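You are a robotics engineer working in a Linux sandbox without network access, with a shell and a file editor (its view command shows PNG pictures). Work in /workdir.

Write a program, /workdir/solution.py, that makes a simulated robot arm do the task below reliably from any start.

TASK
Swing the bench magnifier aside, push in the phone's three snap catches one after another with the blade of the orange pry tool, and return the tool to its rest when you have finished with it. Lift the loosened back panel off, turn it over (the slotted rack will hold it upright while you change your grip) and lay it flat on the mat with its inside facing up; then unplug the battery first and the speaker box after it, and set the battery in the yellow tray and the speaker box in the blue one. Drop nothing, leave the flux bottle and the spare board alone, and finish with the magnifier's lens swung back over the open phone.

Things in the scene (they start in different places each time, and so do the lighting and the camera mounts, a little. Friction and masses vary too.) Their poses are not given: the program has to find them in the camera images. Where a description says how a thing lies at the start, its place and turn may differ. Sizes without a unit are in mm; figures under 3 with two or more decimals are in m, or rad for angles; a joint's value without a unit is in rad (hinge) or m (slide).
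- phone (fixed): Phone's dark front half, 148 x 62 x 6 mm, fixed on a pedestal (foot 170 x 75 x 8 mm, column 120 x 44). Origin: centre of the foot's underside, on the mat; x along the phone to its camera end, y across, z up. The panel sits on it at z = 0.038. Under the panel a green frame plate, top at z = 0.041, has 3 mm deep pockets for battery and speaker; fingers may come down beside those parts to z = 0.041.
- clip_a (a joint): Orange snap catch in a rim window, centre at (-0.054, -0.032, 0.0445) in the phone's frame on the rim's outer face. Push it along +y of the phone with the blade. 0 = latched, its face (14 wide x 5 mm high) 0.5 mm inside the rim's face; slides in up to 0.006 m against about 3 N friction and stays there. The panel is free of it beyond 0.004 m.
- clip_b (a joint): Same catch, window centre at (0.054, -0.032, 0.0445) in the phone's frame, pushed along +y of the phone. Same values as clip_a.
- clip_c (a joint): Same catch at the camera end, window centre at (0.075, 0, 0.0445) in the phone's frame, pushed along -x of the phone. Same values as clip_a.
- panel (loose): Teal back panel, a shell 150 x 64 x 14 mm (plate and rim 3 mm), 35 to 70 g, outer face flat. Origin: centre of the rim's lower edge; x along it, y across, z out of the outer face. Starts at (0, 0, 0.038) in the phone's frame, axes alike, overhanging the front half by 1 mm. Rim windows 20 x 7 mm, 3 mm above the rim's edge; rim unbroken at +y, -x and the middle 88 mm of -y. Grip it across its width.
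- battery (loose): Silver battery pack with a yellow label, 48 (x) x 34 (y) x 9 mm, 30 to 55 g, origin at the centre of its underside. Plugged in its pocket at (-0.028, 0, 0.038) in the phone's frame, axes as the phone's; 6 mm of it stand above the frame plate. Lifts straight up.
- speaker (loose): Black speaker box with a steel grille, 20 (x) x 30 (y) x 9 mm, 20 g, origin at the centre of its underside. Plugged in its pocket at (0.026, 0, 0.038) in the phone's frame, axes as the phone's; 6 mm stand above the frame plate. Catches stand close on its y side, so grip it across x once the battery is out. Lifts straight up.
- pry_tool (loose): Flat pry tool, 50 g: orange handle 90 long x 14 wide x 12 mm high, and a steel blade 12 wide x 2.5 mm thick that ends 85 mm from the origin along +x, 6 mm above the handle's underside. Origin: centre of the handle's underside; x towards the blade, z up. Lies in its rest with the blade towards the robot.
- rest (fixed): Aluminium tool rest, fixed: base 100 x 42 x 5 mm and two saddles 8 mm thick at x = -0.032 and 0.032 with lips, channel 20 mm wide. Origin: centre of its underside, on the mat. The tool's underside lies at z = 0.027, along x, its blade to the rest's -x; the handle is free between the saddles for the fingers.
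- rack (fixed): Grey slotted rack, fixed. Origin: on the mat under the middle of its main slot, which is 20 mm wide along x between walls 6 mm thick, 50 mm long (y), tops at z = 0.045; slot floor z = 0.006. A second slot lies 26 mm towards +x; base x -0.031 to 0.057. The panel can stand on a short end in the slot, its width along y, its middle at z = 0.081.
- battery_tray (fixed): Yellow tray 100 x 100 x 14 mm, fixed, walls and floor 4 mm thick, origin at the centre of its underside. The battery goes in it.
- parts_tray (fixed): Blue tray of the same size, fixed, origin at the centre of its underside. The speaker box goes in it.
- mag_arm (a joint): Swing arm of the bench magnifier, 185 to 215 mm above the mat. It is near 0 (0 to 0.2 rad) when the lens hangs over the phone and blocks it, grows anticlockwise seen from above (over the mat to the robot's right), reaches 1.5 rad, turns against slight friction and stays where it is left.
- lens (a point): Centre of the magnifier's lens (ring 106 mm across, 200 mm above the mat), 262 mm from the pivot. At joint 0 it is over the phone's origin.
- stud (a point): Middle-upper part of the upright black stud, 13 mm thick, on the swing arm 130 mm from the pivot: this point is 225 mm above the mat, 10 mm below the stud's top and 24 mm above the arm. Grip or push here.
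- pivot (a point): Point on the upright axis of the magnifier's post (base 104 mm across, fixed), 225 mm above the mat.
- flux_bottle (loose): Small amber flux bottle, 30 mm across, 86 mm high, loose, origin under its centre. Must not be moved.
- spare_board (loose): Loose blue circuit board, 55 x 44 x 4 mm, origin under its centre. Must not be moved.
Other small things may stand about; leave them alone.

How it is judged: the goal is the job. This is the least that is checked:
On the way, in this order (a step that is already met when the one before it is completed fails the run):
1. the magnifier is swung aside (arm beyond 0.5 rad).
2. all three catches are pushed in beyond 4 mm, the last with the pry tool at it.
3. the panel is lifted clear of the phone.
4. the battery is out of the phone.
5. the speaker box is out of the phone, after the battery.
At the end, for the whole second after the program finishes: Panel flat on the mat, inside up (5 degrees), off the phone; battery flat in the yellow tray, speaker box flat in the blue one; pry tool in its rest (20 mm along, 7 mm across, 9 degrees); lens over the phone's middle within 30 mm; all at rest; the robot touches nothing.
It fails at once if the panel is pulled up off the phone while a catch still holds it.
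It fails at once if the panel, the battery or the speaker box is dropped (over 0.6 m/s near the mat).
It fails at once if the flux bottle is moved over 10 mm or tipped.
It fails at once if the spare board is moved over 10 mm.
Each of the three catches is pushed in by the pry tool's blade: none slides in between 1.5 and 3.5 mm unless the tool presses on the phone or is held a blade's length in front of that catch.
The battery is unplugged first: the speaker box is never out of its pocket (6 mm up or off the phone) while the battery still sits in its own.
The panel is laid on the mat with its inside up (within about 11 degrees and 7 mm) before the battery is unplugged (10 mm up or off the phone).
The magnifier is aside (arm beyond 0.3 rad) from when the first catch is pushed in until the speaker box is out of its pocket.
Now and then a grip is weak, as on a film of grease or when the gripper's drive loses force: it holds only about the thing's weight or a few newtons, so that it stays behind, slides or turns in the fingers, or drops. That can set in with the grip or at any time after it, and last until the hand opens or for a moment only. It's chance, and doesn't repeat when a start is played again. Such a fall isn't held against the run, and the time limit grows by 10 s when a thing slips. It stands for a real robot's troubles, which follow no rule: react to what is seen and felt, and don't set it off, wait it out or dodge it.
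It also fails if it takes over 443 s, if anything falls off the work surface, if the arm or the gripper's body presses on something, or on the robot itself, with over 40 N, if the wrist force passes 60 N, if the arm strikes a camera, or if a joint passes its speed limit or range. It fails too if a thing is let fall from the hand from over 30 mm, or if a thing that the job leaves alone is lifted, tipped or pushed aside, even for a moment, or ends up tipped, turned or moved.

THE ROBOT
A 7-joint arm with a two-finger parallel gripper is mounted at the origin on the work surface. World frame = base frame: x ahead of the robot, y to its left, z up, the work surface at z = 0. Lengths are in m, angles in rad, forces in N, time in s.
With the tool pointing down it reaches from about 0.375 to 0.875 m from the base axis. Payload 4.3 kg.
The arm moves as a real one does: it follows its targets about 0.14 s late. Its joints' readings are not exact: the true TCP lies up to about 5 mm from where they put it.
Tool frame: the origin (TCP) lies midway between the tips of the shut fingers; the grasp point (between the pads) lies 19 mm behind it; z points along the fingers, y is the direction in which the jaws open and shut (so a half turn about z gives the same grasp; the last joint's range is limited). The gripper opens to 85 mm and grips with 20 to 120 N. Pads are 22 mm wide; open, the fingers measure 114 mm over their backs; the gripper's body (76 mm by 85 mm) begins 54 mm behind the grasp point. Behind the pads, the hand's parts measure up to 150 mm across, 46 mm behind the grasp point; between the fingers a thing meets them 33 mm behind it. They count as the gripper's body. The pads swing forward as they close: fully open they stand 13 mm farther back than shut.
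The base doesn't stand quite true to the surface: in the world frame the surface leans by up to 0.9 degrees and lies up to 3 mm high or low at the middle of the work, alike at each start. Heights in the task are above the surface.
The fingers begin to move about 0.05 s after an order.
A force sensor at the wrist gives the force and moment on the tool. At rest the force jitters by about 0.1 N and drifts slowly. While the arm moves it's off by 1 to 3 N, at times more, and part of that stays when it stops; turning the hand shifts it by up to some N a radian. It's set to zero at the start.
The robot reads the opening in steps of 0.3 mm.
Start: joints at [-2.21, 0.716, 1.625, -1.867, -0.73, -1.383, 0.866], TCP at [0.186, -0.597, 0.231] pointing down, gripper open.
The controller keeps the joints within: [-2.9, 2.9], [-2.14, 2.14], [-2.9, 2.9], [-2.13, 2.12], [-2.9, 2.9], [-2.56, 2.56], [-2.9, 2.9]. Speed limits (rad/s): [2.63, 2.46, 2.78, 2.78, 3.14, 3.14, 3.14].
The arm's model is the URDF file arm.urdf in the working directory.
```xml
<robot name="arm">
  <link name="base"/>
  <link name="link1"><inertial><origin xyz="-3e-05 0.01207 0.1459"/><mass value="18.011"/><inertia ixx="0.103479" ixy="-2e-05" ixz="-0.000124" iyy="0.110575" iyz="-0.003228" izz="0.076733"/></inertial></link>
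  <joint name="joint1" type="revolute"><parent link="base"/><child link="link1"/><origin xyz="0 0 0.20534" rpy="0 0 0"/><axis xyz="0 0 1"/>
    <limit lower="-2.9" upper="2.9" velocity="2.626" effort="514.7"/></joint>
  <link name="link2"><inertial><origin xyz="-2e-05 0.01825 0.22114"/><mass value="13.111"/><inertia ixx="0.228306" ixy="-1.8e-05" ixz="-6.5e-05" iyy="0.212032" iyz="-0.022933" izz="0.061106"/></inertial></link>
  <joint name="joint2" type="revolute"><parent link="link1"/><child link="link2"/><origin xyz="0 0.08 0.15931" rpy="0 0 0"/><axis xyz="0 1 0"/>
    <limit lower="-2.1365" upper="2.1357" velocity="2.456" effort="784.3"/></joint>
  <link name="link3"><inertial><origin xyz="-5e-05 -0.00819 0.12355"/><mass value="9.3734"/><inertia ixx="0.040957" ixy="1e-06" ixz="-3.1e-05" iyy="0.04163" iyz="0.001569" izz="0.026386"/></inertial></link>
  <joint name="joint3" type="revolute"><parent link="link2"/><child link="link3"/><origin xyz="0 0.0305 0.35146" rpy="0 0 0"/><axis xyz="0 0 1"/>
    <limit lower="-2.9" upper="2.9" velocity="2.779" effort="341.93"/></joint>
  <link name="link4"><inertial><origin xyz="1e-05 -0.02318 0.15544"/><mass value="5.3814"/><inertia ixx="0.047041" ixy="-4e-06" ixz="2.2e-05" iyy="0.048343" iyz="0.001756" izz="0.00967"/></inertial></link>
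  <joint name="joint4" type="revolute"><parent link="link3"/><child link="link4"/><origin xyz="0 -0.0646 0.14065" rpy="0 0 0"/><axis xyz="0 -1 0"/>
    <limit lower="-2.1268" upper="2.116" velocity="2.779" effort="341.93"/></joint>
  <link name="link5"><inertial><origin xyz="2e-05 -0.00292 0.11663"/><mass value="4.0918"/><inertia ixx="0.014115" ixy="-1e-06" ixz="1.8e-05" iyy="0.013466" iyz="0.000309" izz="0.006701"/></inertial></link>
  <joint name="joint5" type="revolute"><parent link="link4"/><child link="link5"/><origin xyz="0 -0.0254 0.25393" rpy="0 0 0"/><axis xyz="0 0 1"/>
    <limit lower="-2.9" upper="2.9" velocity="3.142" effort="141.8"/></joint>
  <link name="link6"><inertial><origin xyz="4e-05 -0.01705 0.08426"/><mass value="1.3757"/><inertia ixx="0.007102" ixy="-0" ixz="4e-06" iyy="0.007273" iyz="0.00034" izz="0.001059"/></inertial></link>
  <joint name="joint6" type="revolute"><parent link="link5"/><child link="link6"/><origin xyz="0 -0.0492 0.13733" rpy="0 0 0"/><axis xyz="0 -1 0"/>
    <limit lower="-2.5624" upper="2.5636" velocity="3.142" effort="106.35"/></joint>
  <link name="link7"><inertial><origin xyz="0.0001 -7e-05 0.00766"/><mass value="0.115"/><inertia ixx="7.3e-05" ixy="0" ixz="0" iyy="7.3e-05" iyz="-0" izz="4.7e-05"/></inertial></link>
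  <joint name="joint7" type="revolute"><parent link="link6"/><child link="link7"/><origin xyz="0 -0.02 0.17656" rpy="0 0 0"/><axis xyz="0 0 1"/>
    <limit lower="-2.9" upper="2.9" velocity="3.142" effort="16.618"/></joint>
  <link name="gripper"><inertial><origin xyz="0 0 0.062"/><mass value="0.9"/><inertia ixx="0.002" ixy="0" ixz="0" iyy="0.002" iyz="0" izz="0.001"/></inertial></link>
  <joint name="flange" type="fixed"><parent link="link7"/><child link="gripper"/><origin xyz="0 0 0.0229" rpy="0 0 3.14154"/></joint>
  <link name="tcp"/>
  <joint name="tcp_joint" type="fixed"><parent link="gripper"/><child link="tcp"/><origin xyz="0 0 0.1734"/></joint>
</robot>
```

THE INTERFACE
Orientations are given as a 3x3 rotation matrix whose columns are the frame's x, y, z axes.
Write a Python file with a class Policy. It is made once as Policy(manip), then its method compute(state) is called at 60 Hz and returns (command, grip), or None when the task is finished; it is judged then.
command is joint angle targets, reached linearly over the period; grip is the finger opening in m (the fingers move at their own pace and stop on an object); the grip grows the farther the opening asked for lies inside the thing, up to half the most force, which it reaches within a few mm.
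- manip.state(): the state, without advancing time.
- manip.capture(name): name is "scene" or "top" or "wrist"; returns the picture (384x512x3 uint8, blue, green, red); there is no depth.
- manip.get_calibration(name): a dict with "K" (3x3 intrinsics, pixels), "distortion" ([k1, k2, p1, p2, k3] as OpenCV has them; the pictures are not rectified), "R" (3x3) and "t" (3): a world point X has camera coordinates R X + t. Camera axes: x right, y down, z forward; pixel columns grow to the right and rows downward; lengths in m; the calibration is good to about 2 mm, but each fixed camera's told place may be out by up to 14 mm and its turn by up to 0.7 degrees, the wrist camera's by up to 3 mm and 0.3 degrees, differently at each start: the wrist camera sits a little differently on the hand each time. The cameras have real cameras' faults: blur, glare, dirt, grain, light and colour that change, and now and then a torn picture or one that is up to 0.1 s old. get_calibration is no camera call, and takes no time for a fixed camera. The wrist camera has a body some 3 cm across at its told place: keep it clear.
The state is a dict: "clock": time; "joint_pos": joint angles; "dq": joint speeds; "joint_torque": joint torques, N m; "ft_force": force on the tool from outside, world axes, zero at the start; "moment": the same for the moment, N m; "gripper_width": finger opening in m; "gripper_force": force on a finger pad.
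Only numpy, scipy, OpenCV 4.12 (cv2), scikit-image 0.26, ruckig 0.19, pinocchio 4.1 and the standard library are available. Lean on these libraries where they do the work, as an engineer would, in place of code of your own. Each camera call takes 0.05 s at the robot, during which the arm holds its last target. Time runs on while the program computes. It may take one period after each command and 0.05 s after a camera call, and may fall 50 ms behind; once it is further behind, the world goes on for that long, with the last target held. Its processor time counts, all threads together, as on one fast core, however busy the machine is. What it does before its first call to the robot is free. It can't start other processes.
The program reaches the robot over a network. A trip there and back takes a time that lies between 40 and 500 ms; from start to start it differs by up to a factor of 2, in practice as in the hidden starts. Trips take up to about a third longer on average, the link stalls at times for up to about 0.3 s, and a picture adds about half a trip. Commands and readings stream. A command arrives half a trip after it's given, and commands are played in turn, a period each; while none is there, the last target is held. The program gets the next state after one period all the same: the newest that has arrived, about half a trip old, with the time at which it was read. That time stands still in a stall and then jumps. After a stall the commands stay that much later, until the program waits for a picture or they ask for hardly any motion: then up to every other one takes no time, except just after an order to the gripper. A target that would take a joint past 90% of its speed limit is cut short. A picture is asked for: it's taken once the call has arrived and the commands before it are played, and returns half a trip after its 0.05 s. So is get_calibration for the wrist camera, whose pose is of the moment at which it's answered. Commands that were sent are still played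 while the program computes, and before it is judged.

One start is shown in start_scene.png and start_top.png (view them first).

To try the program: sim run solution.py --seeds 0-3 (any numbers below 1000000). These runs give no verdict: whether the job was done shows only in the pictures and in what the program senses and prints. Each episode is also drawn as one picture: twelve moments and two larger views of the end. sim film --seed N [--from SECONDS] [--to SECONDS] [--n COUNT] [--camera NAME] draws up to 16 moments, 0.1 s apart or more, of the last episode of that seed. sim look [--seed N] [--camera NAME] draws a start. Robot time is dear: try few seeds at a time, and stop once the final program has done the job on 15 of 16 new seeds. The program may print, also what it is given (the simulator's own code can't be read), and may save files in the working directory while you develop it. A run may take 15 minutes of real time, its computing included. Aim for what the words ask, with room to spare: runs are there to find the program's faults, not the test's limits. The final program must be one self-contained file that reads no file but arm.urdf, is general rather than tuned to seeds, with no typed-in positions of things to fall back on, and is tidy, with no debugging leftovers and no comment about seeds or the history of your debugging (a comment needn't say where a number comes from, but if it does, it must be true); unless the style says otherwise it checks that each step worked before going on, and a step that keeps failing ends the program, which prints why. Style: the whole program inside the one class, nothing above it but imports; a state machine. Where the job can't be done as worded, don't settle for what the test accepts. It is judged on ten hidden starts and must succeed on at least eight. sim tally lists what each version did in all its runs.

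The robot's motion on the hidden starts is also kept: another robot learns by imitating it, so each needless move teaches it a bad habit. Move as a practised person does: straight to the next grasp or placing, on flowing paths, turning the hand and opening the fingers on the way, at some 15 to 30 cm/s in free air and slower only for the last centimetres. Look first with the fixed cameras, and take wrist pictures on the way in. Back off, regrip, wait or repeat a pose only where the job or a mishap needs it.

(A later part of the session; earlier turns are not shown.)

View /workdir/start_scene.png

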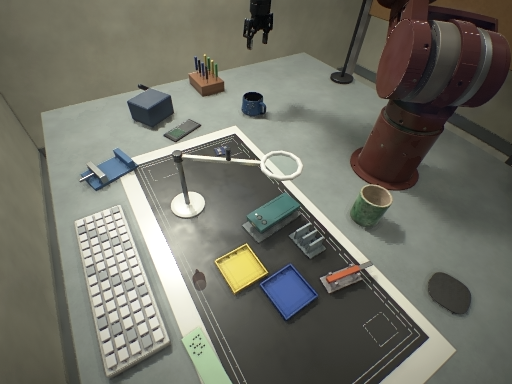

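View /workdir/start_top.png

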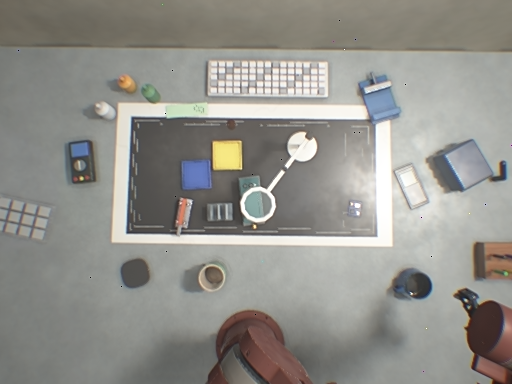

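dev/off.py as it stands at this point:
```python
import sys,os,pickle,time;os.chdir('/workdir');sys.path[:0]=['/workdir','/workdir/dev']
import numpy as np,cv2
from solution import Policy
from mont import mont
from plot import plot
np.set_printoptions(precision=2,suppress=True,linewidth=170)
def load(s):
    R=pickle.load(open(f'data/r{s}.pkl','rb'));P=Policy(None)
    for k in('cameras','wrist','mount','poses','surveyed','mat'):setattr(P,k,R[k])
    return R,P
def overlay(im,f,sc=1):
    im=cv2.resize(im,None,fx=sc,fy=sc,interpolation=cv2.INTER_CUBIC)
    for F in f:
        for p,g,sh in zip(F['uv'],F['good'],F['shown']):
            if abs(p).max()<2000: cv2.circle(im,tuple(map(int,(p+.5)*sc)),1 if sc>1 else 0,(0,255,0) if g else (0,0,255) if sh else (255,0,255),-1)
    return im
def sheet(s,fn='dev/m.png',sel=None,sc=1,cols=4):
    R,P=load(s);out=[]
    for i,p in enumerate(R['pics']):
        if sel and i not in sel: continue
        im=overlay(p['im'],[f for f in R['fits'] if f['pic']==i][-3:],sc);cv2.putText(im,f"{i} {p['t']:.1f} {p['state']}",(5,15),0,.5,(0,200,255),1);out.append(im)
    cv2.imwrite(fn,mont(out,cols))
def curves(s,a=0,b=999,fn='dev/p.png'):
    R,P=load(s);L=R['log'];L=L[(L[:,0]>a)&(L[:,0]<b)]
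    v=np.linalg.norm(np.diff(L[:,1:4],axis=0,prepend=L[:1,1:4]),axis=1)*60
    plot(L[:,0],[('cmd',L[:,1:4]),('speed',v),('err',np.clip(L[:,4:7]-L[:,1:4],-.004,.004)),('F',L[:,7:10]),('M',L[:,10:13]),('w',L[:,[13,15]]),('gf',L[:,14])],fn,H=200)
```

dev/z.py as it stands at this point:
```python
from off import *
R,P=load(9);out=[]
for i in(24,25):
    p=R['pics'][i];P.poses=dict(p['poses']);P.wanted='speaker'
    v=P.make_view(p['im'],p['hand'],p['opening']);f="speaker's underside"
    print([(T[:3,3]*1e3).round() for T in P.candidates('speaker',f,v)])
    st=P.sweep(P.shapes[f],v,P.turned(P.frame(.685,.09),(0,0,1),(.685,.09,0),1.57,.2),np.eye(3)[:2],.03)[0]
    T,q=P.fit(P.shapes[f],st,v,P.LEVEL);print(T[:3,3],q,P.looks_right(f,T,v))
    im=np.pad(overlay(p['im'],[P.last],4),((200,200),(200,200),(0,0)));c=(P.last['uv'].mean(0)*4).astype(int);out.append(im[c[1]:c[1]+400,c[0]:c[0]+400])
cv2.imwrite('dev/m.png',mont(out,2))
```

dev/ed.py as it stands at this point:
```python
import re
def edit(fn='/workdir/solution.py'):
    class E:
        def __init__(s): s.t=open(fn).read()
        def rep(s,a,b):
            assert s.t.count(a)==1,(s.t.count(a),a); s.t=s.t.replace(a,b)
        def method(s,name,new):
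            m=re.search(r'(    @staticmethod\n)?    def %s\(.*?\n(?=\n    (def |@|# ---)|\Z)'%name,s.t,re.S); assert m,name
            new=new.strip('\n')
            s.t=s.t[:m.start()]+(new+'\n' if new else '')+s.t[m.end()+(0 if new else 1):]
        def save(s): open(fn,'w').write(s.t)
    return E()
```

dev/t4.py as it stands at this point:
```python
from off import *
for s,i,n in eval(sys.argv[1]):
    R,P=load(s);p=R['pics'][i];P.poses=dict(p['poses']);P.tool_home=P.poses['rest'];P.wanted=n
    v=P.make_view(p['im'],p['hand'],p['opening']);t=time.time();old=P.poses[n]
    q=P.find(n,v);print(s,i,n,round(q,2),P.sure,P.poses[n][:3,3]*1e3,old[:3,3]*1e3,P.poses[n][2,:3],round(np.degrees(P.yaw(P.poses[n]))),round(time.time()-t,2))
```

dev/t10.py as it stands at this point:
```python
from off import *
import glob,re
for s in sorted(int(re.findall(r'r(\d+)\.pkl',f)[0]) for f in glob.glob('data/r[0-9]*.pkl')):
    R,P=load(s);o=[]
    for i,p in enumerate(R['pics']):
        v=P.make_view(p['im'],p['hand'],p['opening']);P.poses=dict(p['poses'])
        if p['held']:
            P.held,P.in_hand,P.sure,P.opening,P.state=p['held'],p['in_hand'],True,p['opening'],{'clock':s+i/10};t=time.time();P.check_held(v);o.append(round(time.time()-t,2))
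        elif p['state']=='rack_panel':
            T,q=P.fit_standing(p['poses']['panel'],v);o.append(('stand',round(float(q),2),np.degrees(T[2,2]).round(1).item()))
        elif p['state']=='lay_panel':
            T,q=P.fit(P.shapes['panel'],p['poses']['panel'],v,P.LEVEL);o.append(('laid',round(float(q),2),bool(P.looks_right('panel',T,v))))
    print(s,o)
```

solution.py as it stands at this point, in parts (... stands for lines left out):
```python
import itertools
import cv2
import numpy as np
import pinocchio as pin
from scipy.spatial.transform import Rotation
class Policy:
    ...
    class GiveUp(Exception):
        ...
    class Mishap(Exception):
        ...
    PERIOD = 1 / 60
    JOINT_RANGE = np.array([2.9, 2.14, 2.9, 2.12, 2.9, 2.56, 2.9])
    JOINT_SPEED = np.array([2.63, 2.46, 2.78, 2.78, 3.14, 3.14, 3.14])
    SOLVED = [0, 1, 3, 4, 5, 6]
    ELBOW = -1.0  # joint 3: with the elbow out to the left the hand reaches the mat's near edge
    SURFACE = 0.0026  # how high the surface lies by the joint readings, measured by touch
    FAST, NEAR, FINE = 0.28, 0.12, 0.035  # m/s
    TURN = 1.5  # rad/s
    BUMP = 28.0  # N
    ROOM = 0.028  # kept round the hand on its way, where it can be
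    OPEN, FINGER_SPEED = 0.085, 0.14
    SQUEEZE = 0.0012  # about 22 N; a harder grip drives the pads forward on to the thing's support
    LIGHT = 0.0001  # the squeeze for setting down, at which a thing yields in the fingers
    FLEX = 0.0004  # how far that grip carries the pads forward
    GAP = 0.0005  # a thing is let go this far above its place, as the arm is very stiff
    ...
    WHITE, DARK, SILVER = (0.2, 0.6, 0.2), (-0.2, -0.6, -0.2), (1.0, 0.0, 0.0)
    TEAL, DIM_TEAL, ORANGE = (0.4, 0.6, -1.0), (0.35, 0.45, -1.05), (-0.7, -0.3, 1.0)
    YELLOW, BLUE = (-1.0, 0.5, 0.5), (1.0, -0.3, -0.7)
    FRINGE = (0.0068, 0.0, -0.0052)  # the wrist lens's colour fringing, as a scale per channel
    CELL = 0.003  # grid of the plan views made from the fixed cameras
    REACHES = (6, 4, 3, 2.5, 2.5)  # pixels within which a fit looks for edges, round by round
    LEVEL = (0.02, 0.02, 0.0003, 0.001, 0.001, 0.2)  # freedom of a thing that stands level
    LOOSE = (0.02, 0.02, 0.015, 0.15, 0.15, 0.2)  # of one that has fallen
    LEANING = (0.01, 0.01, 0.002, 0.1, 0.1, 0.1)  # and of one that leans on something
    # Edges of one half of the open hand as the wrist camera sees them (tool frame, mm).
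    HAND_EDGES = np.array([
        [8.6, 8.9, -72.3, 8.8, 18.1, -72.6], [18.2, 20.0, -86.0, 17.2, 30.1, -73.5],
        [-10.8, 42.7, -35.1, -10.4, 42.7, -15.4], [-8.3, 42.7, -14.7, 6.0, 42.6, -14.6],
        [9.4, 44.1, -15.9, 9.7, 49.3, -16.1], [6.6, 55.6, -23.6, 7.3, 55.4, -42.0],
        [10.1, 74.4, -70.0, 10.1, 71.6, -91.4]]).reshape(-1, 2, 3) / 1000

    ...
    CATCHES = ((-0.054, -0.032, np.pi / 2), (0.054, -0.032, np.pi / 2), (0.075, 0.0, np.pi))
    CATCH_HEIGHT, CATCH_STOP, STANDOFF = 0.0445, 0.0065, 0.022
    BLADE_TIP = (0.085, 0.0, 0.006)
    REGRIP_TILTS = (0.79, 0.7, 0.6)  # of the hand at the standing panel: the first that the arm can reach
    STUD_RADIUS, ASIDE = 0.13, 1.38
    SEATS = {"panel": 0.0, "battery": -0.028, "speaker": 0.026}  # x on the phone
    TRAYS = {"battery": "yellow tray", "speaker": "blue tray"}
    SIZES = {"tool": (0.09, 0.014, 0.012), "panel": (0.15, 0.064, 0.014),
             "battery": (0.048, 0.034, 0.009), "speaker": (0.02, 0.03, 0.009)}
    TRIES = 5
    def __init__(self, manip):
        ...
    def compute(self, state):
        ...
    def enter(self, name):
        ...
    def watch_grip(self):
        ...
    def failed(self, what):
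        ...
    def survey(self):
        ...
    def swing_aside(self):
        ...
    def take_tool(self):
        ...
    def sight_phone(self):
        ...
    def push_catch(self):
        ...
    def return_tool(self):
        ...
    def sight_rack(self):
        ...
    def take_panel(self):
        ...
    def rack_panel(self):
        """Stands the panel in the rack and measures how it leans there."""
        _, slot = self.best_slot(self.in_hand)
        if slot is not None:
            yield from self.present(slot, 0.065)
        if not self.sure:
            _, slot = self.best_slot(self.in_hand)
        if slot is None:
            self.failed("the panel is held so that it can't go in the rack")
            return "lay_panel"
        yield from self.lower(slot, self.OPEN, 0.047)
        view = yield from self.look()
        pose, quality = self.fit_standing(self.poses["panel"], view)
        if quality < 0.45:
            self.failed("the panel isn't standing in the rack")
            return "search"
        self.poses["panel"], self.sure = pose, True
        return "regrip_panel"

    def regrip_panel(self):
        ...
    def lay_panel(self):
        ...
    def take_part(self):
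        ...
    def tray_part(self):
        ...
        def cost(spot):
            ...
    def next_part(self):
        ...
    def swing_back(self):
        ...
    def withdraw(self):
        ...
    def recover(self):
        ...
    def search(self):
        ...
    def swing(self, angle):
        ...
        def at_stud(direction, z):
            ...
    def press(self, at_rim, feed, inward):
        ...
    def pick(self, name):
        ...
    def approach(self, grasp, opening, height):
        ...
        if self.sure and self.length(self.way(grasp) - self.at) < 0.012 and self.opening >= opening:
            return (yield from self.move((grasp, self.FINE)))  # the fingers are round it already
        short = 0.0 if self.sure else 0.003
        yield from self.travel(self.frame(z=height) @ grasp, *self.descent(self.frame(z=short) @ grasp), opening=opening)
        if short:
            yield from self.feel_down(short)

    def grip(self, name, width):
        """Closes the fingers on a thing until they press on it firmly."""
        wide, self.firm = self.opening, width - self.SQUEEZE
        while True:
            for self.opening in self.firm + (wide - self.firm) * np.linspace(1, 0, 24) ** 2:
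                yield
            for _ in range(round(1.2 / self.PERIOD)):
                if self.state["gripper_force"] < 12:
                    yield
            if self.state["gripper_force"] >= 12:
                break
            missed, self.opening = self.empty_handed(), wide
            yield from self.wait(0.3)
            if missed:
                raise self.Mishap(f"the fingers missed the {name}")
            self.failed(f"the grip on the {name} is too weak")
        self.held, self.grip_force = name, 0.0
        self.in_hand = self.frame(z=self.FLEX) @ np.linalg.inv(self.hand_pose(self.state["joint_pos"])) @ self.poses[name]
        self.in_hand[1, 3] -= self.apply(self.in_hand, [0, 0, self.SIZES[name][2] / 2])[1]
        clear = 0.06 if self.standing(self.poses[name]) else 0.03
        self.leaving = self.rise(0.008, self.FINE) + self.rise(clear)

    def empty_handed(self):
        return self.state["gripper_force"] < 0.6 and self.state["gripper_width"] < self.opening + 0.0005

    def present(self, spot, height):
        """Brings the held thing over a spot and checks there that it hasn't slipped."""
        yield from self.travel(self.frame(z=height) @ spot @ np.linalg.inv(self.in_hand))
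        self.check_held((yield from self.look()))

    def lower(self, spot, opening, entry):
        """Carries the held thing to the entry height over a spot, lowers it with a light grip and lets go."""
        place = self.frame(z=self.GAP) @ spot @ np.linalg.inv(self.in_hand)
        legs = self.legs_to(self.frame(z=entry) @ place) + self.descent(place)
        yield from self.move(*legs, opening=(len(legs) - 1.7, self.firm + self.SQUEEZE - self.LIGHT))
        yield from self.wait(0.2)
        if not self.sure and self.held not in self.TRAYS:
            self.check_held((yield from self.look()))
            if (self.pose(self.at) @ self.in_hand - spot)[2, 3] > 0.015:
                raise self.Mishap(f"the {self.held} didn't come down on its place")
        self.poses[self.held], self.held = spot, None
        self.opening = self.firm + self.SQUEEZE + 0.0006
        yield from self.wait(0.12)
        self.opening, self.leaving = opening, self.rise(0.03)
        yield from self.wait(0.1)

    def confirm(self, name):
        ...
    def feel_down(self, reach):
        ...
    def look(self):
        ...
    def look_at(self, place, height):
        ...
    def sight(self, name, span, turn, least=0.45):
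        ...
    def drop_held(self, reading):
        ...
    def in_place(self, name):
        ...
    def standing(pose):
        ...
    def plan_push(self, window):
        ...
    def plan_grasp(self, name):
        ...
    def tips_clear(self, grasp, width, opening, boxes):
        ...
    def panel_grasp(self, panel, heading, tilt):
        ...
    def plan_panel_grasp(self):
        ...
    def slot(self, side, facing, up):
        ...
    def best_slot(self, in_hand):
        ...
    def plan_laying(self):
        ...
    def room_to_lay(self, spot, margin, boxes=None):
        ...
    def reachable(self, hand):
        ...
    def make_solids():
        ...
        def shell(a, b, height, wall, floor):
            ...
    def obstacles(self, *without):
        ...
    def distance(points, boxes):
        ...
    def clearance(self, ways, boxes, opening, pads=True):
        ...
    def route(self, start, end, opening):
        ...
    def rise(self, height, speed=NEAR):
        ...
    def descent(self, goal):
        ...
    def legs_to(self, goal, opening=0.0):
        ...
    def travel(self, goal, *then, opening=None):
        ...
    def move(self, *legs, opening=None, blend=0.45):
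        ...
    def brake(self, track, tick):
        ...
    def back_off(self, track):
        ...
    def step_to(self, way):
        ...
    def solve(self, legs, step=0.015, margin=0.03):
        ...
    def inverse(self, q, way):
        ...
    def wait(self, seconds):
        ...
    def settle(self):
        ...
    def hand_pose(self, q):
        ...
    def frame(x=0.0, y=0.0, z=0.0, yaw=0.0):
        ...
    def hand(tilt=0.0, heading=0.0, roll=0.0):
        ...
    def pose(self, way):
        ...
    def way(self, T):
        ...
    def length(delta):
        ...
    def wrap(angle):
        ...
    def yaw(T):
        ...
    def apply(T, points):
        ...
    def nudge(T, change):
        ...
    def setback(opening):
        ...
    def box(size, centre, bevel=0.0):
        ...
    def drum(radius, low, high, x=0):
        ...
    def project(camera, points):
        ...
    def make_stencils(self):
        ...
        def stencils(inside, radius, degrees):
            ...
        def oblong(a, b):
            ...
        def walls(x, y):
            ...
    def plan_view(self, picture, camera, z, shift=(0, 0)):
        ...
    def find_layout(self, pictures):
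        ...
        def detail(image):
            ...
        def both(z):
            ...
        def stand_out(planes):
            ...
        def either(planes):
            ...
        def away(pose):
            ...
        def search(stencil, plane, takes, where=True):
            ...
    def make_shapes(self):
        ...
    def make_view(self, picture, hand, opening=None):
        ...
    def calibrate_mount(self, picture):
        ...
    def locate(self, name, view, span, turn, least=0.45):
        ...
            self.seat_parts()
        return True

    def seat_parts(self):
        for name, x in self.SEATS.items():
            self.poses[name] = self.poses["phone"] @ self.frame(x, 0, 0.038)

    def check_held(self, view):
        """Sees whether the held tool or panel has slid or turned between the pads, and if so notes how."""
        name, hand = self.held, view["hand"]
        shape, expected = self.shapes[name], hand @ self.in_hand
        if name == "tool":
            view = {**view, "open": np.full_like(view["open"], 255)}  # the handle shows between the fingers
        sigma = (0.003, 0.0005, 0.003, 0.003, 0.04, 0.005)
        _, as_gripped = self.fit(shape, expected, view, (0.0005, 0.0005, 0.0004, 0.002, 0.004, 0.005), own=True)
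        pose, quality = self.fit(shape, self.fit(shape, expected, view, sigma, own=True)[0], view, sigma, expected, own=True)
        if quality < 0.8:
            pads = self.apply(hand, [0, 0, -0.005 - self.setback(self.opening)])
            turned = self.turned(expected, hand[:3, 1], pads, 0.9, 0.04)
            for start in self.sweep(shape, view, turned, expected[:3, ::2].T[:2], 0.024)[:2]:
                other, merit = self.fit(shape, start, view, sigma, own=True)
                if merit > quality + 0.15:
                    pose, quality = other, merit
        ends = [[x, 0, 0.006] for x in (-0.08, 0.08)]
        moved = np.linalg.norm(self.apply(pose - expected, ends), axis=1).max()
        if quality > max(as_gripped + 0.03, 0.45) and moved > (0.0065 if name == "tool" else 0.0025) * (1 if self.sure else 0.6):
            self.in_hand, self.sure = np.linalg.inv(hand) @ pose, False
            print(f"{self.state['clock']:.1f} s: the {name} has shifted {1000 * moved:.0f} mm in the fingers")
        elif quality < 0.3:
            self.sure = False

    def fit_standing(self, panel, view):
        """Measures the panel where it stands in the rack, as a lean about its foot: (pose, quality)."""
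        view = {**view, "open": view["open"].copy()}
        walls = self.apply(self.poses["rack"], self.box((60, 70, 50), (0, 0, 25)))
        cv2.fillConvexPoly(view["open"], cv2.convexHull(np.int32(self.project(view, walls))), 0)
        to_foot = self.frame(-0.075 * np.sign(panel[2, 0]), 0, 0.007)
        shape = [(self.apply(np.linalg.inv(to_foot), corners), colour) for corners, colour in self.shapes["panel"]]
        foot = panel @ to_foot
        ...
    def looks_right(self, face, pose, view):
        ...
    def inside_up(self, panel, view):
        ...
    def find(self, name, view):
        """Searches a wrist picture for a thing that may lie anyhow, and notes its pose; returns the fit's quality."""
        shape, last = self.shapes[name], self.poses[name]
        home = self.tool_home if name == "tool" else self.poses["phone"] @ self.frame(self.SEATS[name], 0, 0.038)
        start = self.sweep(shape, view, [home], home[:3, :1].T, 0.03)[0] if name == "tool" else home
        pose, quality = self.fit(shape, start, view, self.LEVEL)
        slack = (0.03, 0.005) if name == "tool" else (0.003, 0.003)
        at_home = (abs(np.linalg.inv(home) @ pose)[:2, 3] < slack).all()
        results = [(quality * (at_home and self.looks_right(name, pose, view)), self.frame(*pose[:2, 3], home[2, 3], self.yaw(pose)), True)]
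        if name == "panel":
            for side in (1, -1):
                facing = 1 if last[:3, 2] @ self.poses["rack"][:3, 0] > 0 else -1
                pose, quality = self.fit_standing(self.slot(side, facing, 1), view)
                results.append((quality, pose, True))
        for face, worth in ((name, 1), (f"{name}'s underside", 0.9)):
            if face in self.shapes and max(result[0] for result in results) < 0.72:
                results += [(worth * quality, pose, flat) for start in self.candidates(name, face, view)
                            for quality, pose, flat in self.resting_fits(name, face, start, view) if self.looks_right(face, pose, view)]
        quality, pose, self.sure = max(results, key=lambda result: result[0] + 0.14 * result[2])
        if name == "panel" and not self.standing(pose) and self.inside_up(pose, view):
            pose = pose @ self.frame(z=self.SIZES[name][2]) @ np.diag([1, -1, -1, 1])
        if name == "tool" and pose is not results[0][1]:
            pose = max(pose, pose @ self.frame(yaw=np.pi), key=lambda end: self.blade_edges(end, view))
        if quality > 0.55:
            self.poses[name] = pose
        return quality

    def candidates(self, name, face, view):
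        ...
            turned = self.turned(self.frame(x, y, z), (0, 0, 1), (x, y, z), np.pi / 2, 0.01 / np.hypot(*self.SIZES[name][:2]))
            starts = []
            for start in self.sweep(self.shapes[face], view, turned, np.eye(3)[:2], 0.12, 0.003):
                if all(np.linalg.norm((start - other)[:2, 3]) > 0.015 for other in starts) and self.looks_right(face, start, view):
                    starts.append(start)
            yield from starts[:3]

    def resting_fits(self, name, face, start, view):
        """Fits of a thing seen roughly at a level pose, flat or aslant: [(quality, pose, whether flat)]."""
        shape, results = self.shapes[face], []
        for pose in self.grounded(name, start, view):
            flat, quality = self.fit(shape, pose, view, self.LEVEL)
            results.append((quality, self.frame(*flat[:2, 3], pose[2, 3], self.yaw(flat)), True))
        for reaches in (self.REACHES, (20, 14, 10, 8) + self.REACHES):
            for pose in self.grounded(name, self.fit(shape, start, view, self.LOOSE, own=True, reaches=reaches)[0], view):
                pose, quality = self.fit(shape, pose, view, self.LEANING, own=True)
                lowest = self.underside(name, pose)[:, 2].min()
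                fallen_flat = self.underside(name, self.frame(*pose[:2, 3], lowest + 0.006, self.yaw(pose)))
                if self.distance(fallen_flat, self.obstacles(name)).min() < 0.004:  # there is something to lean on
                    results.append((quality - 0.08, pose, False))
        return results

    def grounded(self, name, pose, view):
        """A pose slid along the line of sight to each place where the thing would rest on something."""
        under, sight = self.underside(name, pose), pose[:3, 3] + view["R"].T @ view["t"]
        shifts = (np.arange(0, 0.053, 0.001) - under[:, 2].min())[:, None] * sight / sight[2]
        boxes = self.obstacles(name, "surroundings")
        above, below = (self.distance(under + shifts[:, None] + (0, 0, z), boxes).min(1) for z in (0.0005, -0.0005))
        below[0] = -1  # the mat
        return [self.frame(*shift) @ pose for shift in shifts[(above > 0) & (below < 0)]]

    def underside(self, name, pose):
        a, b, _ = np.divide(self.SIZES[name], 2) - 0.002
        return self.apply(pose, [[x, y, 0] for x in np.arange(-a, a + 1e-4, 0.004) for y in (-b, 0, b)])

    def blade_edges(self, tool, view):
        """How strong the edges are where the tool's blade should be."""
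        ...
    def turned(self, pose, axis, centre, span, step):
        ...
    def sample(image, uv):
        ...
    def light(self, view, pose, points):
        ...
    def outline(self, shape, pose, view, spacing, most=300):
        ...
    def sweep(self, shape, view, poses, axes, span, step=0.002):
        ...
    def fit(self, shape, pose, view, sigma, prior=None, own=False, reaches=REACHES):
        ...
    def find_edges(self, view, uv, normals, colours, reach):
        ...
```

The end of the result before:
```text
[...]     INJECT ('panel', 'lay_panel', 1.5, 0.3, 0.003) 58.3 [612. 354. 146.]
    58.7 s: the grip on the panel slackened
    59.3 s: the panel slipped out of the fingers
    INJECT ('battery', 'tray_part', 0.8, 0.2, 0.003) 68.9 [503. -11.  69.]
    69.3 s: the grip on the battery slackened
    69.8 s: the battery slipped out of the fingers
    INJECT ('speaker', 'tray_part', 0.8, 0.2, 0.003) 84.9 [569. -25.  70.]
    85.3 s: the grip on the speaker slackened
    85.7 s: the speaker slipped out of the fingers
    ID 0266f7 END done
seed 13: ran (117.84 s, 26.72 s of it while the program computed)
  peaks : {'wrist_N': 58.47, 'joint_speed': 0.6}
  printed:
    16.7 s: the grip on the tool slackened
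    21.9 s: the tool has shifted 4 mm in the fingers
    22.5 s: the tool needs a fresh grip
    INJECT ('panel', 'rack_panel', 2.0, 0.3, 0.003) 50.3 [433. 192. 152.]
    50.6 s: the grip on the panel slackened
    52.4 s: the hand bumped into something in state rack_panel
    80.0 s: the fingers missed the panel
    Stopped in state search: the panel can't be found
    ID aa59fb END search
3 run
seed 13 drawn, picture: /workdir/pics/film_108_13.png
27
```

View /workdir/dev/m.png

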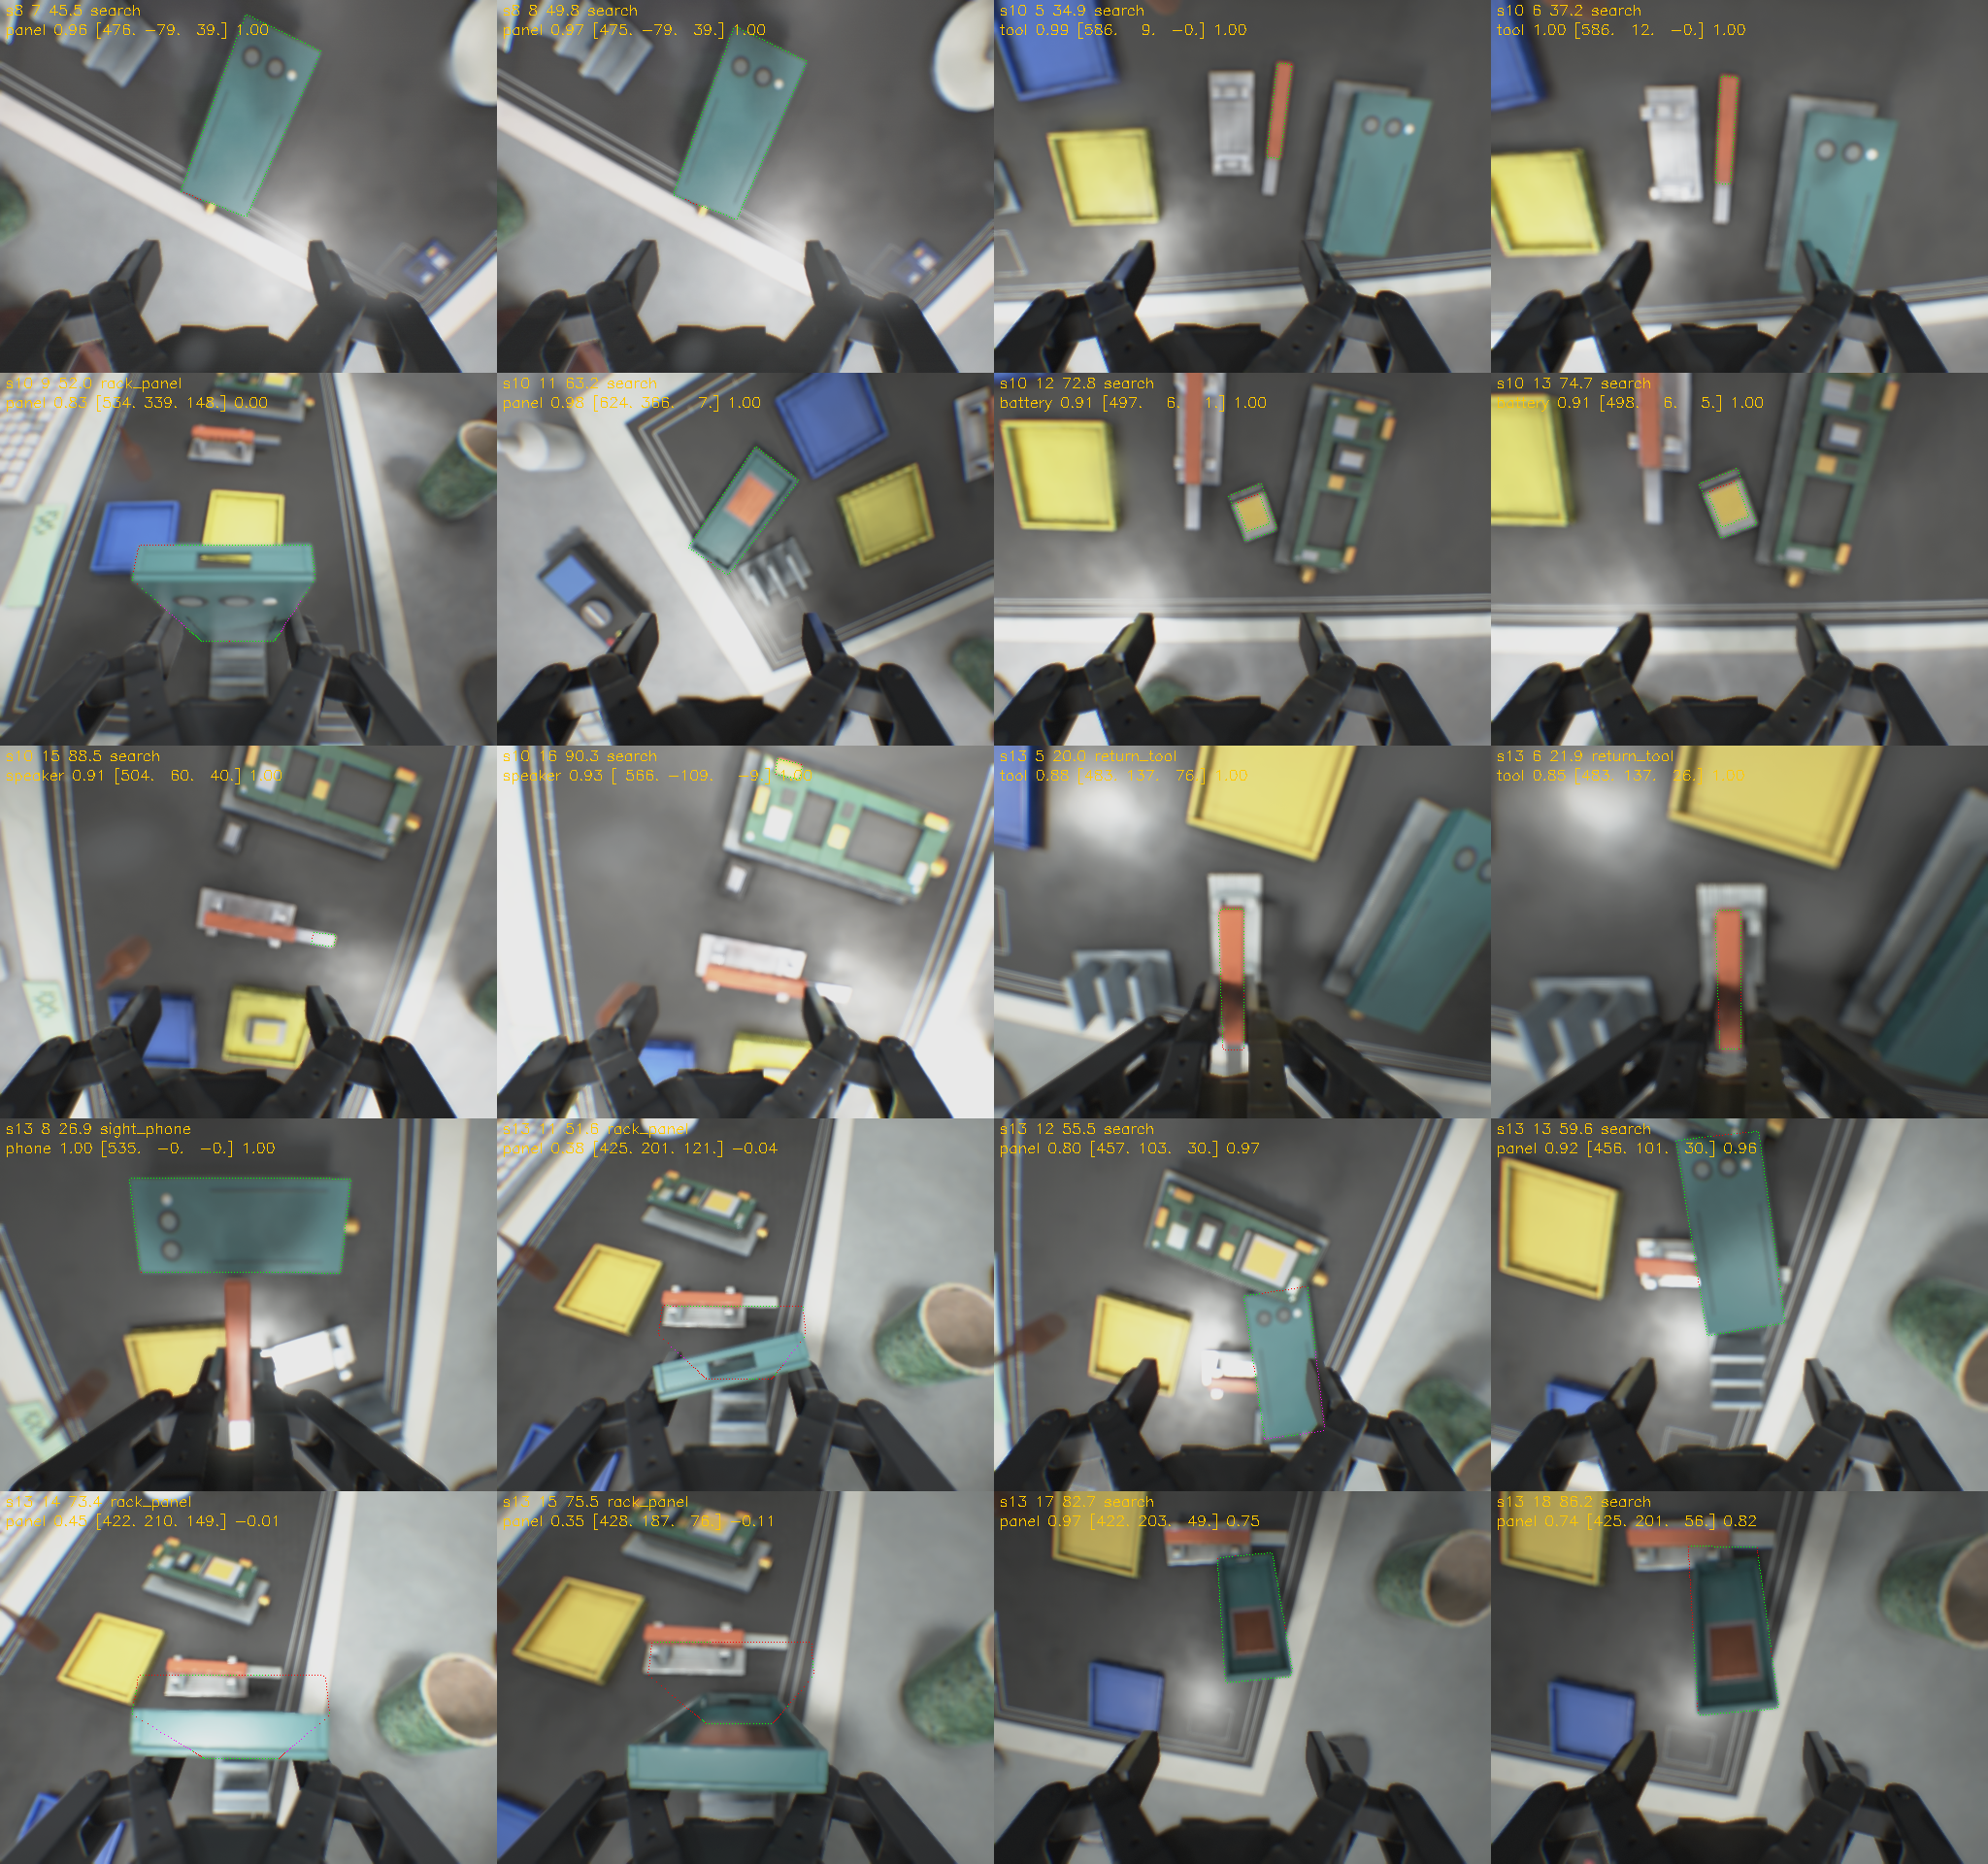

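```bash
cd /workdir/dev; cat > z.py <<'E'
from off import *
R,P=load(8);L=R['log'];print(R['poses']['panel'],R['poses']['phone'][:3,3]*1e3)
for r in L[(L[:,0]>51)&(L[:,0]<56.5)][::14]:print(r[0].round(1),r[1:4]*1e3,r[7:10],r[[13,15]]*1e3,r[14].round(1))
R,P=load(13)
for i in(11,14,15):
    p=R['pics'][i];v=P.make_view(p['im'],p['hand'],p['opening']);hand=p['hand'];ex=hand@p['in_hand'];sh=P.shapes['panel']
    pads=P.apply(hand,[0,0,-.005-P.setback(.064)]);t=time.time()
    S=P.sweep(sh,v,P.turned(ex,hand[:3,1],pads,.9,.05),ex[:3,::2].T[:2],.036,.003);print(i,time.time()-t)
    for st in S[:10]:
        T,q=P.fit(sh,st,v,(.006,.0005,.006,.01,.06,.01),own=True,reaches=(10,8)+P.REACHES);d=np.linalg.inv(ex)@T;print('  ',round(q,2),d[:3,3]*1e3,np.degrees(cv2.Rodrigues(d[:3,:3].copy())[0].ravel()),P.looks_right('panel',T,v))
print([(f['name'],round(f['q'],2)) for f in R['fits'] if f['pic']==16])
E
python z.py
```

```text
[[ 0.99 -0.14  0.    0.47]
 [ 0.14  0.99  0.   -0.08]
 [ 0.    0.    1.    0.05]
 [ 0.    0.    0.    1.  ]] [468.72 -78.15   0.  ]
52.4 [ 427.92 -107.88  136.99] [ 1.15  0.56 -0.19] [85.06 85.  ] 0.0
52.6 [ 432.24 -104.87  132.04] [ 1.33  0.61 -0.09] [85.06 85.  ] 0.0
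52.9 [448.36 -94.9  114.9 ] [ 1.42  0.59 -0.14] [85.06 85.  ] 0.0
53.1 [464.4  -84.33  95.96] [ 0.65 -0.42  0.58] [85.06 85.  ] 0.0
53.3 [469.97 -79.88  77.2 ] [ 1.49  0.1  -0.39] [85.06 85.  ] 0.0
53.6 [470.01 -79.82  60.65] [-0.1   1.36  0.45] [85.06 85.  ] 0.0
53.8 [469.98 -79.82  54.23] [ 2.67 -0.92 -2.11] [85.06 85.  ] 0.0
54.0 [469.98 -79.82  53.49] [ 1.16 -0.1  -0.34] [85.06 83.11] 0.0
54.2 [469.98 -79.82  53.49] [ 1.88  0.25 -0.25] [85.06 65.49] 0.0
54.5 [469.98 -79.82  53.49] [ 1.07  0.17 -1.01] [81.29 62.8 ] 0.0
54.7 [469.98 -79.82  53.49] [ 1.18  0.32 -0.65] [64.83 62.8 ] 0.0
55.0 [469.98 -79.82  53.49] [-0.05  0.07  3.  ] [62.77 62.8 ] 7.0
55.2 [469.98 -79.82  53.49] [-0.02  0.32  3.03] [62.77 62.8 ] 7.0
55.4 [469.98 -79.82  53.49] [0.01 0.02 3.46] [62.77 62.8 ] 7.0
55.6 [469.98 -79.82  53.49] [-0.39  0.17  2.81] [62.77 85.  ] 7.0
55.9 [469.98 -79.82  53.49] [-0.6   1.81  4.78] [62.77 85.  ] 7.2
56.1 [469.98 -79.82  53.49] [ 1.06  0.19 -0.24] [74.43 67.  ] 0.0
56.4 [469.98 -79.82  53.49] [ 0.91  0.24 -0.31] [85.06 62.8 ] 0.0
11 0.13115739822387695
   0.12 [ -4.44   0.02 -40.31] [  0.05 -14.98   0.04] False
   0.42 [-30.93   0.11  -8.5 ] [-0.5  -1.55 -0.03] True
   0.44 [-28.98   0.07 -19.74] [ -0.49 -10.55  -0.08] True
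   0.43 [-31.94   0.07  -7.86] [-0.47 -0.71 -0.13] True
   0.44 [-32.49   0.06  -5.48] [-0.49  1.32 -0.14] True
   0.44 [-30.66   0.01 -19.62] [-0.46 -9.9  -0.17] True
   0.44 [-29.52   0.01 -21.44] [ -0.46 -11.6   -0.15] False
   0.43 [-31.18   0.   -18.5 ] [-0.5  -8.91 -0.2 ] True
   0.42 [-23.07   0.02 -35.6 ] [ -0.46 -23.67  -0.11] True
   0.43 [-35.25  -0.06  -5.61] [-0.42  2.19 -0.31] True
14 0.12937402725219727
   0.26 [-4.94 -0.12 -9.36] [ 0.6  11.47 -0.02] True
   0.44 [ -7.01  -0.06 -25.32] [ 0.61 23.34 -0.04] True
   0.33 [ 33.86   0.05 -18.68] [ 0.5   5.98 -0.26] True
   0.53 [ 31.54   0.04 -26.85] [ 0.56 12.66 -0.26] False
   0.27 [ -6.74  -0.14 -12.71] [ 0.52 14.43  0.04] True
   0.5 [37.09 -0.   -6.82] [ 0.48 -4.2  -0.19] True
   0.97 [-4.27 -0.22 -2.83] [ 1.02 15.96  0.08] True
   0.46 [28.9  -0.16 -4.63] [ 0.52 -3.14  0.01] True
   0.57 [ 24.96  -0.16 -36.34] [ 0.34 25.24  0.14] True
   0.31 [ 34.85   0.03 -15.15] [ 0.47  3.01 -0.25] True
15 0.1302046775817871
   0.37 [  8.     0.1  -22.06] [ 0.19  6.15 -0.17] True
   0.34 [ 31.24  -0.02 -31.41] [ 0.14  3.07 -0.13] True
   0.35 [  6.31  -0.   -21.41] [0.18 6.33 0.03] True
   0.09 [-13.66   0.04 -34.74] [-0.02  9.31 -0.06] True
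   0.25 [  4.9    0.07 -33.  ] [ 0.18 15.14 -0.2 ] False
   0.35 [7.25 0.09 6.73] [  0.49 -17.05  -0.32] True
   0.35 [ 31.63   0.   -31.57] [ 0.14  2.98 -0.13] True
   0.07 [-41.33  -0.03 -35.11] [-0.04 21.13  0.04] False
   0.81 [23.81 -0.01 26.09] [ 0.47 -1.59 -0.05] True
   0.35 [ 2.23 -0.1   8.24] [  0.5  -15.78  -0.07] True
[('standing', np.float64(0.48))]
```

```bash
cd /workdir/dev && python - <<'E'
from ed import edit
e=edit()
e.method('grip','''
    def grip(self, name, width):
        """Closes the fingers on a thing until they press on it firmly; a weak grip is taken afresh once."""
        wide, self.firm = self.opening, width - self.SQUEEZE
        for last_try in (False, True):
            for self.opening in self.firm + (wide - self.firm) * np.linspace(1, 0, 24) ** 2:
                yield
            for _ in range(round(1.2 / self.PERIOD)):
                if self.state["gripper_force"] < 12:
                    yield
            if self.state["gripper_force"] >= 12:
                break
            missed, self.opening = self.empty_handed(), wide
            yield from self.wait(0.3)
            if missed or last_try:
                raise self.Mishap(f"the fingers got no firm grip on the {name}")
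            self.failed(f"the grip on the {name} is weak")
        self.held, self.grip_force = name, 0.0
        self.in_hand = self.frame(z=self.FLEX) @ np.linalg.inv(self.hand_pose(self.state["joint_pos"])) @ self.poses[name]
        self.in_hand[1, 3] -= self.apply(self.in_hand, [0, 0, self.SIZES[name][2] / 2])[1]
        clear = 0.06 if self.standing(self.poses[name]) else 0.03
        self.leaving = self.rise(0.008, self.FINE) + self.rise(clear)
''')
e.method('check_held','''
    def check_held(self, view):
        """Sees whether the held tool or panel has slid or turned between the pads, and notes how; False if it can't tell."""
        name, hand = self.held, view["hand"]
        shape, expected = self.shapes[name], hand @ self.in_hand
        if name == "tool":
            view = {**view, "open": np.full_like(view["open"], 255)}  # the handle shows between the fingers
        _, as_gripped = self.fit(shape, expected, view, self.GRIPPED, own=True)
        pose, _ = self.fit(shape, expected, view, self.SLIPPED, own=True)
        pose, quality = self.fit(shape, pose, view, self.SLIPPED, prior=expected, own=True)
        if quality < (0.6 if self.sure else 0.8):
            pads = self.apply(hand, [0, 0, -0.005 - self.setback(self.opening)])
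            starts = self.sweep(shape, view, self.turned(expected, hand[:3, 1], pads, 0.9, 0.05), expected[:3, ::2].T[:2], 0.036, 0.003)
            other, merit = max((self.fit(shape, start, view, 2 * self.SLIPPED, own=True, reaches=self.FAR_REACHES[2:])
                                for start in starts[:16]), key=lambda result: result[1])
            if merit > max(quality + 0.15, 0.65):
                pose, quality = other, merit
        moved = np.linalg.norm(self.apply(pose - expected, [[x, 0, 0.006] for x in (-0.08, 0.08)]), axis=1).max()
        noise = (0.0065 if name == "tool" else 0.0025) * (1 if self.sure else 0.6)
        if quality > max(as_gripped + 0.03, 0.5) and moved > noise:
            self.in_hand, self.sure = np.linalg.inv(hand) @ pose, False
            print(f"{self.state['clock']:.1f} s: the {name} has shifted {1000 * moved:.0f} mm in the fingers")
        elif quality < (0.4 if self.sure else 0.5):
            self.sure = False
            return False
        return True
''')
e.rep('''    LEANING = (0.01, 0.01, 0.002, 0.1, 0.1, 0.1)  # and of one that leans on something
''','''    LEANING = (0.01, 0.01, 0.002, 0.1, 0.1, 0.1)  # of one that leans on something
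    GRIPPED = (0.0005, 0.0005, 0.0004, 0.002, 0.004, 0.005)  # of one in a grip that has held
    SLIPPED = np.array([0.003, 0.0005, 0.003, 0.004, 0.04, 0.005])  # and in one that may not have
''')
e.rep('''    LEVEL = (''','''    FAR_REACHES = (20, 14, 10, 8) + REACHES
    LEVEL = (''')
e.rep('''        self.check_held((yield from self.look()))

    def lower''','''        return self.check_held((yield from self.look()))

    def lower''')
e.rep('''"""Brings the held thing over a spot and checks there that it hasn't slipped."""''','''"""Brings the held thing over a spot and checks there how it sits in the fingers; False if that isn't seen."""''')
e.rep('''        if slot is not None:
            yield from self.present(slot, 0.065)
        if not self.sure:
            _, slot = self.best_slot(self.in_hand)
        if slot is None:
''','''        seen = slot is not None and (yield from self.present(slot, 0.065))
        if seen and not self.sure:
            _, slot = self.best_slot(self.in_hand)
        if not seen or slot is None:
''')
e.rep('''        if quality < 0.45:
            self.failed("the panel isn't standing''','''        if quality < (0.45 if self.sure else 0.65):
            self.failed("the panel isn't standing''')
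e.method('resting_fits','''
    def resting_fits(self, name, face, start, view):
        """Fits of a thing seen roughly at a level pose, flat or aslant: [(quality, pose, whether flat)]."""
        shape, results = self.shapes[face], []
        for pose in self.grounded(name, start, view):
            flat, quality = self.fit(shape, pose, view, self.LEVEL)
            results.append((quality, self.frame(*flat[:2, 3], pose[2, 3], self.yaw(flat)), True))
        for reaches in (self.REACHES, self.FAR_REACHES):
            rough, _ = self.fit(shape, start, view, self.LOOSE, own=True, reaches=reaches)
            # Only the panel is large enough for its size in the picture to tell its height.
            for pose in [rough] if name == "panel" else self.grounded(name, rough, view):
                pose, quality = self.fit(shape, pose, view, self.LEANING, own=True)
                lowest = self.underside(name, pose)[:, 2].min()
                fallen_flat = self.underside(name, self.frame(*pose[:2, 3], lowest + 0.006, self.yaw(pose)))
                if lowest > -0.008 and self.distance(fallen_flat, self.obstacles(name)).min() < 0.004:
                    results.append((quality - 0.08, pose, False))  # there is something to lean on
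        return results
''')
e.rep('result[0] + 0.14 * result[2])','result[0] + 0.14 * (result[2] and name != "panel"))')
e.rep('''        for face, worth in''','''        if not self.standing(last):
            upright = last if last[2, 2] > 0 else self.flipped(name, last)
            results += [result for result in self.resting_fits(name, name, upright, view) if self.looks_right(name, result[1], view)]
        for face, worth in''')
e.rep('''        for pose in self.grounded(name, start, view):
            flat''','''        for pose in self.grounded(name, self.frame(*start[:3, 3], self.yaw(start)), view):
            flat''')
e.rep('seen roughly at a level pose','seen roughly at a pose')
e.rep('''            pose = pose @ self.frame(z=self.SIZES[name][2]) @ np.diag([1, -1, -1, 1])''','''            pose = self.flipped(name, pose)''')
e.rep('''    def underside(self''','''    def flipped(self, name, pose):
        """The pose of a thing turned over in its place."""
        return pose @ self.frame(z=self.SIZES[name][2]) @ np.diag([1, -1, -1, 1])

    def underside(self''')
e.save()
E
python t4.py "[(8,7,'panel'),(8,8,'panel'),(10,5,'tool'),(10,6,'tool'),(10,11,'panel'),(10,12,'battery'),(10,13,'battery'),(10,15,'speaker'),(10,16,'speaker'),(13,12,'panel'),(13,13,'panel'),(13,17,'panel'),(13,18,'panel'),(9,16,'panel'),(9,17,'panel'),(9,22,'panel'),(9,22,'battery'),(9,26,'speaker'),(7,9,'panel'),(3,9,'panel'),(3,6,'panel')]"; python t10.py
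```

```text
8 7 panel 0.76 False [473.16 -81.63  44.84] [468.72 -78.15  38.  ] [-0.04 -0.34  0.94] 8 0.2
8 8 panel 0.89 False [475.13 -78.97  39.52] [474.96 -79.38  47.  ] [-0.03  0.02  1.  ] 8 0.24
10 5 tool 0.99 True [585.8    9.32   0.  ] [576.21  55.69  64.6 ] [0. 0. 1.] 170 1.51
10 6 tool 1.0 True [585.97  11.79   0.  ] [585.8    9.32   0.  ] [0. 0. 1.] 170 0.09
10 11 panel 0.98 True [624.08 366.22  14.  ] [648.54 357.72 145.53] [ 0.  0. -1.] -63 3.37
10 12 battery 0.91 True [496.58   6.63   0.  ] [508.71  26.58  66.36] [0. 0. 1.] 20 1.03
10 13 battery 0.91 True [497.22   7.08   0.  ] [496.58   6.63   0.  ] [0. 0. 1.] 20 0.07
10 15 speaker 0.83 True [599.55 -20.23   0.  ] [589.28  14.37  67.74] [0. 0. 1.] -16 0.42
10 16 speaker 0.77 True [599.11 -18.91   0.  ] [599.55 -20.23   0.  ] [0. 0. 1.] -13 0.04
13 12 panel 0.74 False [456.69 103.4   30.12] [535.23  -0.34  38.  ] [-0.25  0.06  0.97] -66 4.42
13 13 panel 0.83 False [456.13 101.24  30.14] [452.13 111.57  20.38] [-0.24  0.13  0.96] -66 0.14
13 17 panel 0.89 False [423.74 194.96  57.08] [435.74 205.91  80.39] [-0.65 -0.03 -0.76] -72 3.55
13 18 panel 0.84 False [424.73 196.14  60.91] [423.95 194.48  59.71] [-0.65 -0.04 -0.76] -72 0.12
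9 16 panel 0.91 False [468.49 193.47  18.15] [473.5  238.93 140.05] [-0.    0.55  0.84] -31 4.13
9 17 panel 0.85 False [469.26 193.78  17.04] [468.49 193.65  20.92] [-0.    0.55  0.83] -31 0.16
9 22 panel 0.49 False [467.97  93.21  14.  ] [467.97  93.21  14.  ] [ 0.  0. -1.] 108 4.51
9 22 battery 0.99 True [512.42 -53.08  38.  ] [520.28 -27.34  70.81] [0. 0. 1.] 8 0.07
9 26 speaker 0.62 True [490.53 224.21  39.  ] [488.08 220.99  39.  ] [0. 0. 1.] -4 0.86
7 9 panel 1.0 True [510.37 299.59  81.1 ] [510.6  300.25  81.  ] [ 1.   -0.   -0.01] -108 0.1
3 9 panel 0.85 True [675.17 -28.2   14.  ] [674.5 -27.   14. ] [ 0.  0. -1.] -57 0.26
3 6 panel 0.97 True [488.47 -63.17  38.  ] [491.2  -63.04  38.  ] [0. 0. 1.] 2 0.22
0 [0.02, 0.32, ('stand', 0.94, -0.4), ('laid', 0.67, True)]
1 [0.03, 0.03, ('stand', 1.0, -0.5), ('laid', 0.94, True)]
2 [0.02, 0.03, ('stand', 0.99, -0.7), ('laid', 0.91, True)]
3 [0.02, 0.02, ('stand', 0.92, -0.8), ('laid', 0.85, True)]
4 [0.02, 0.02, ('stand', 0.98, -0.7), ('laid', 0.98, True)]
5 [0.02, 0.02, ('stand', 0.97, -0.6), ('laid', 0.89, True)]
6 [0.02, 0.02, ('stand', 0.91, -0.7), ('laid', 0.8, True)]
7 [0.02, 0.34, ('stand', 0.53, -0.7), ('laid', 0.31, True)]
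8 [0.02]
9 [0.02, 0.02, 0.02, 0.02, 0.02, 0.02, 0.02, 0.02, 0.02, ('stand', 0.99, -1.2), ('laid', 0.85, True)]
10 [0.02, 0.02, ('stand', 0.96, -0.3)]
12 []
14.4 s: the panel has shifted 26 mm in the fingers
14.5 s: the panel has shifted 43 mm in the fingers
13 [0.02, 0.02, 0.02, 0.02, 0.31, 0.32, 0.31, ('stand', 0.47, 3.5)]
18 [0.02, 0.02, ('stand', 1.0, -0.6), ('laid', 0.78, True)]
110.4 s: the tool has shifted 8 mm in the fingers
110.5 s: the tool has shifted 9 mm in the fingers
110 [0.03, 0.03, 0.03, 0.04, ('stand', 0.81, -0.6), ('laid', 0.71, True)]
143 [0.03, 0.03, ('stand', 0.71, -0.4), ('laid', 0.57, True)]
```

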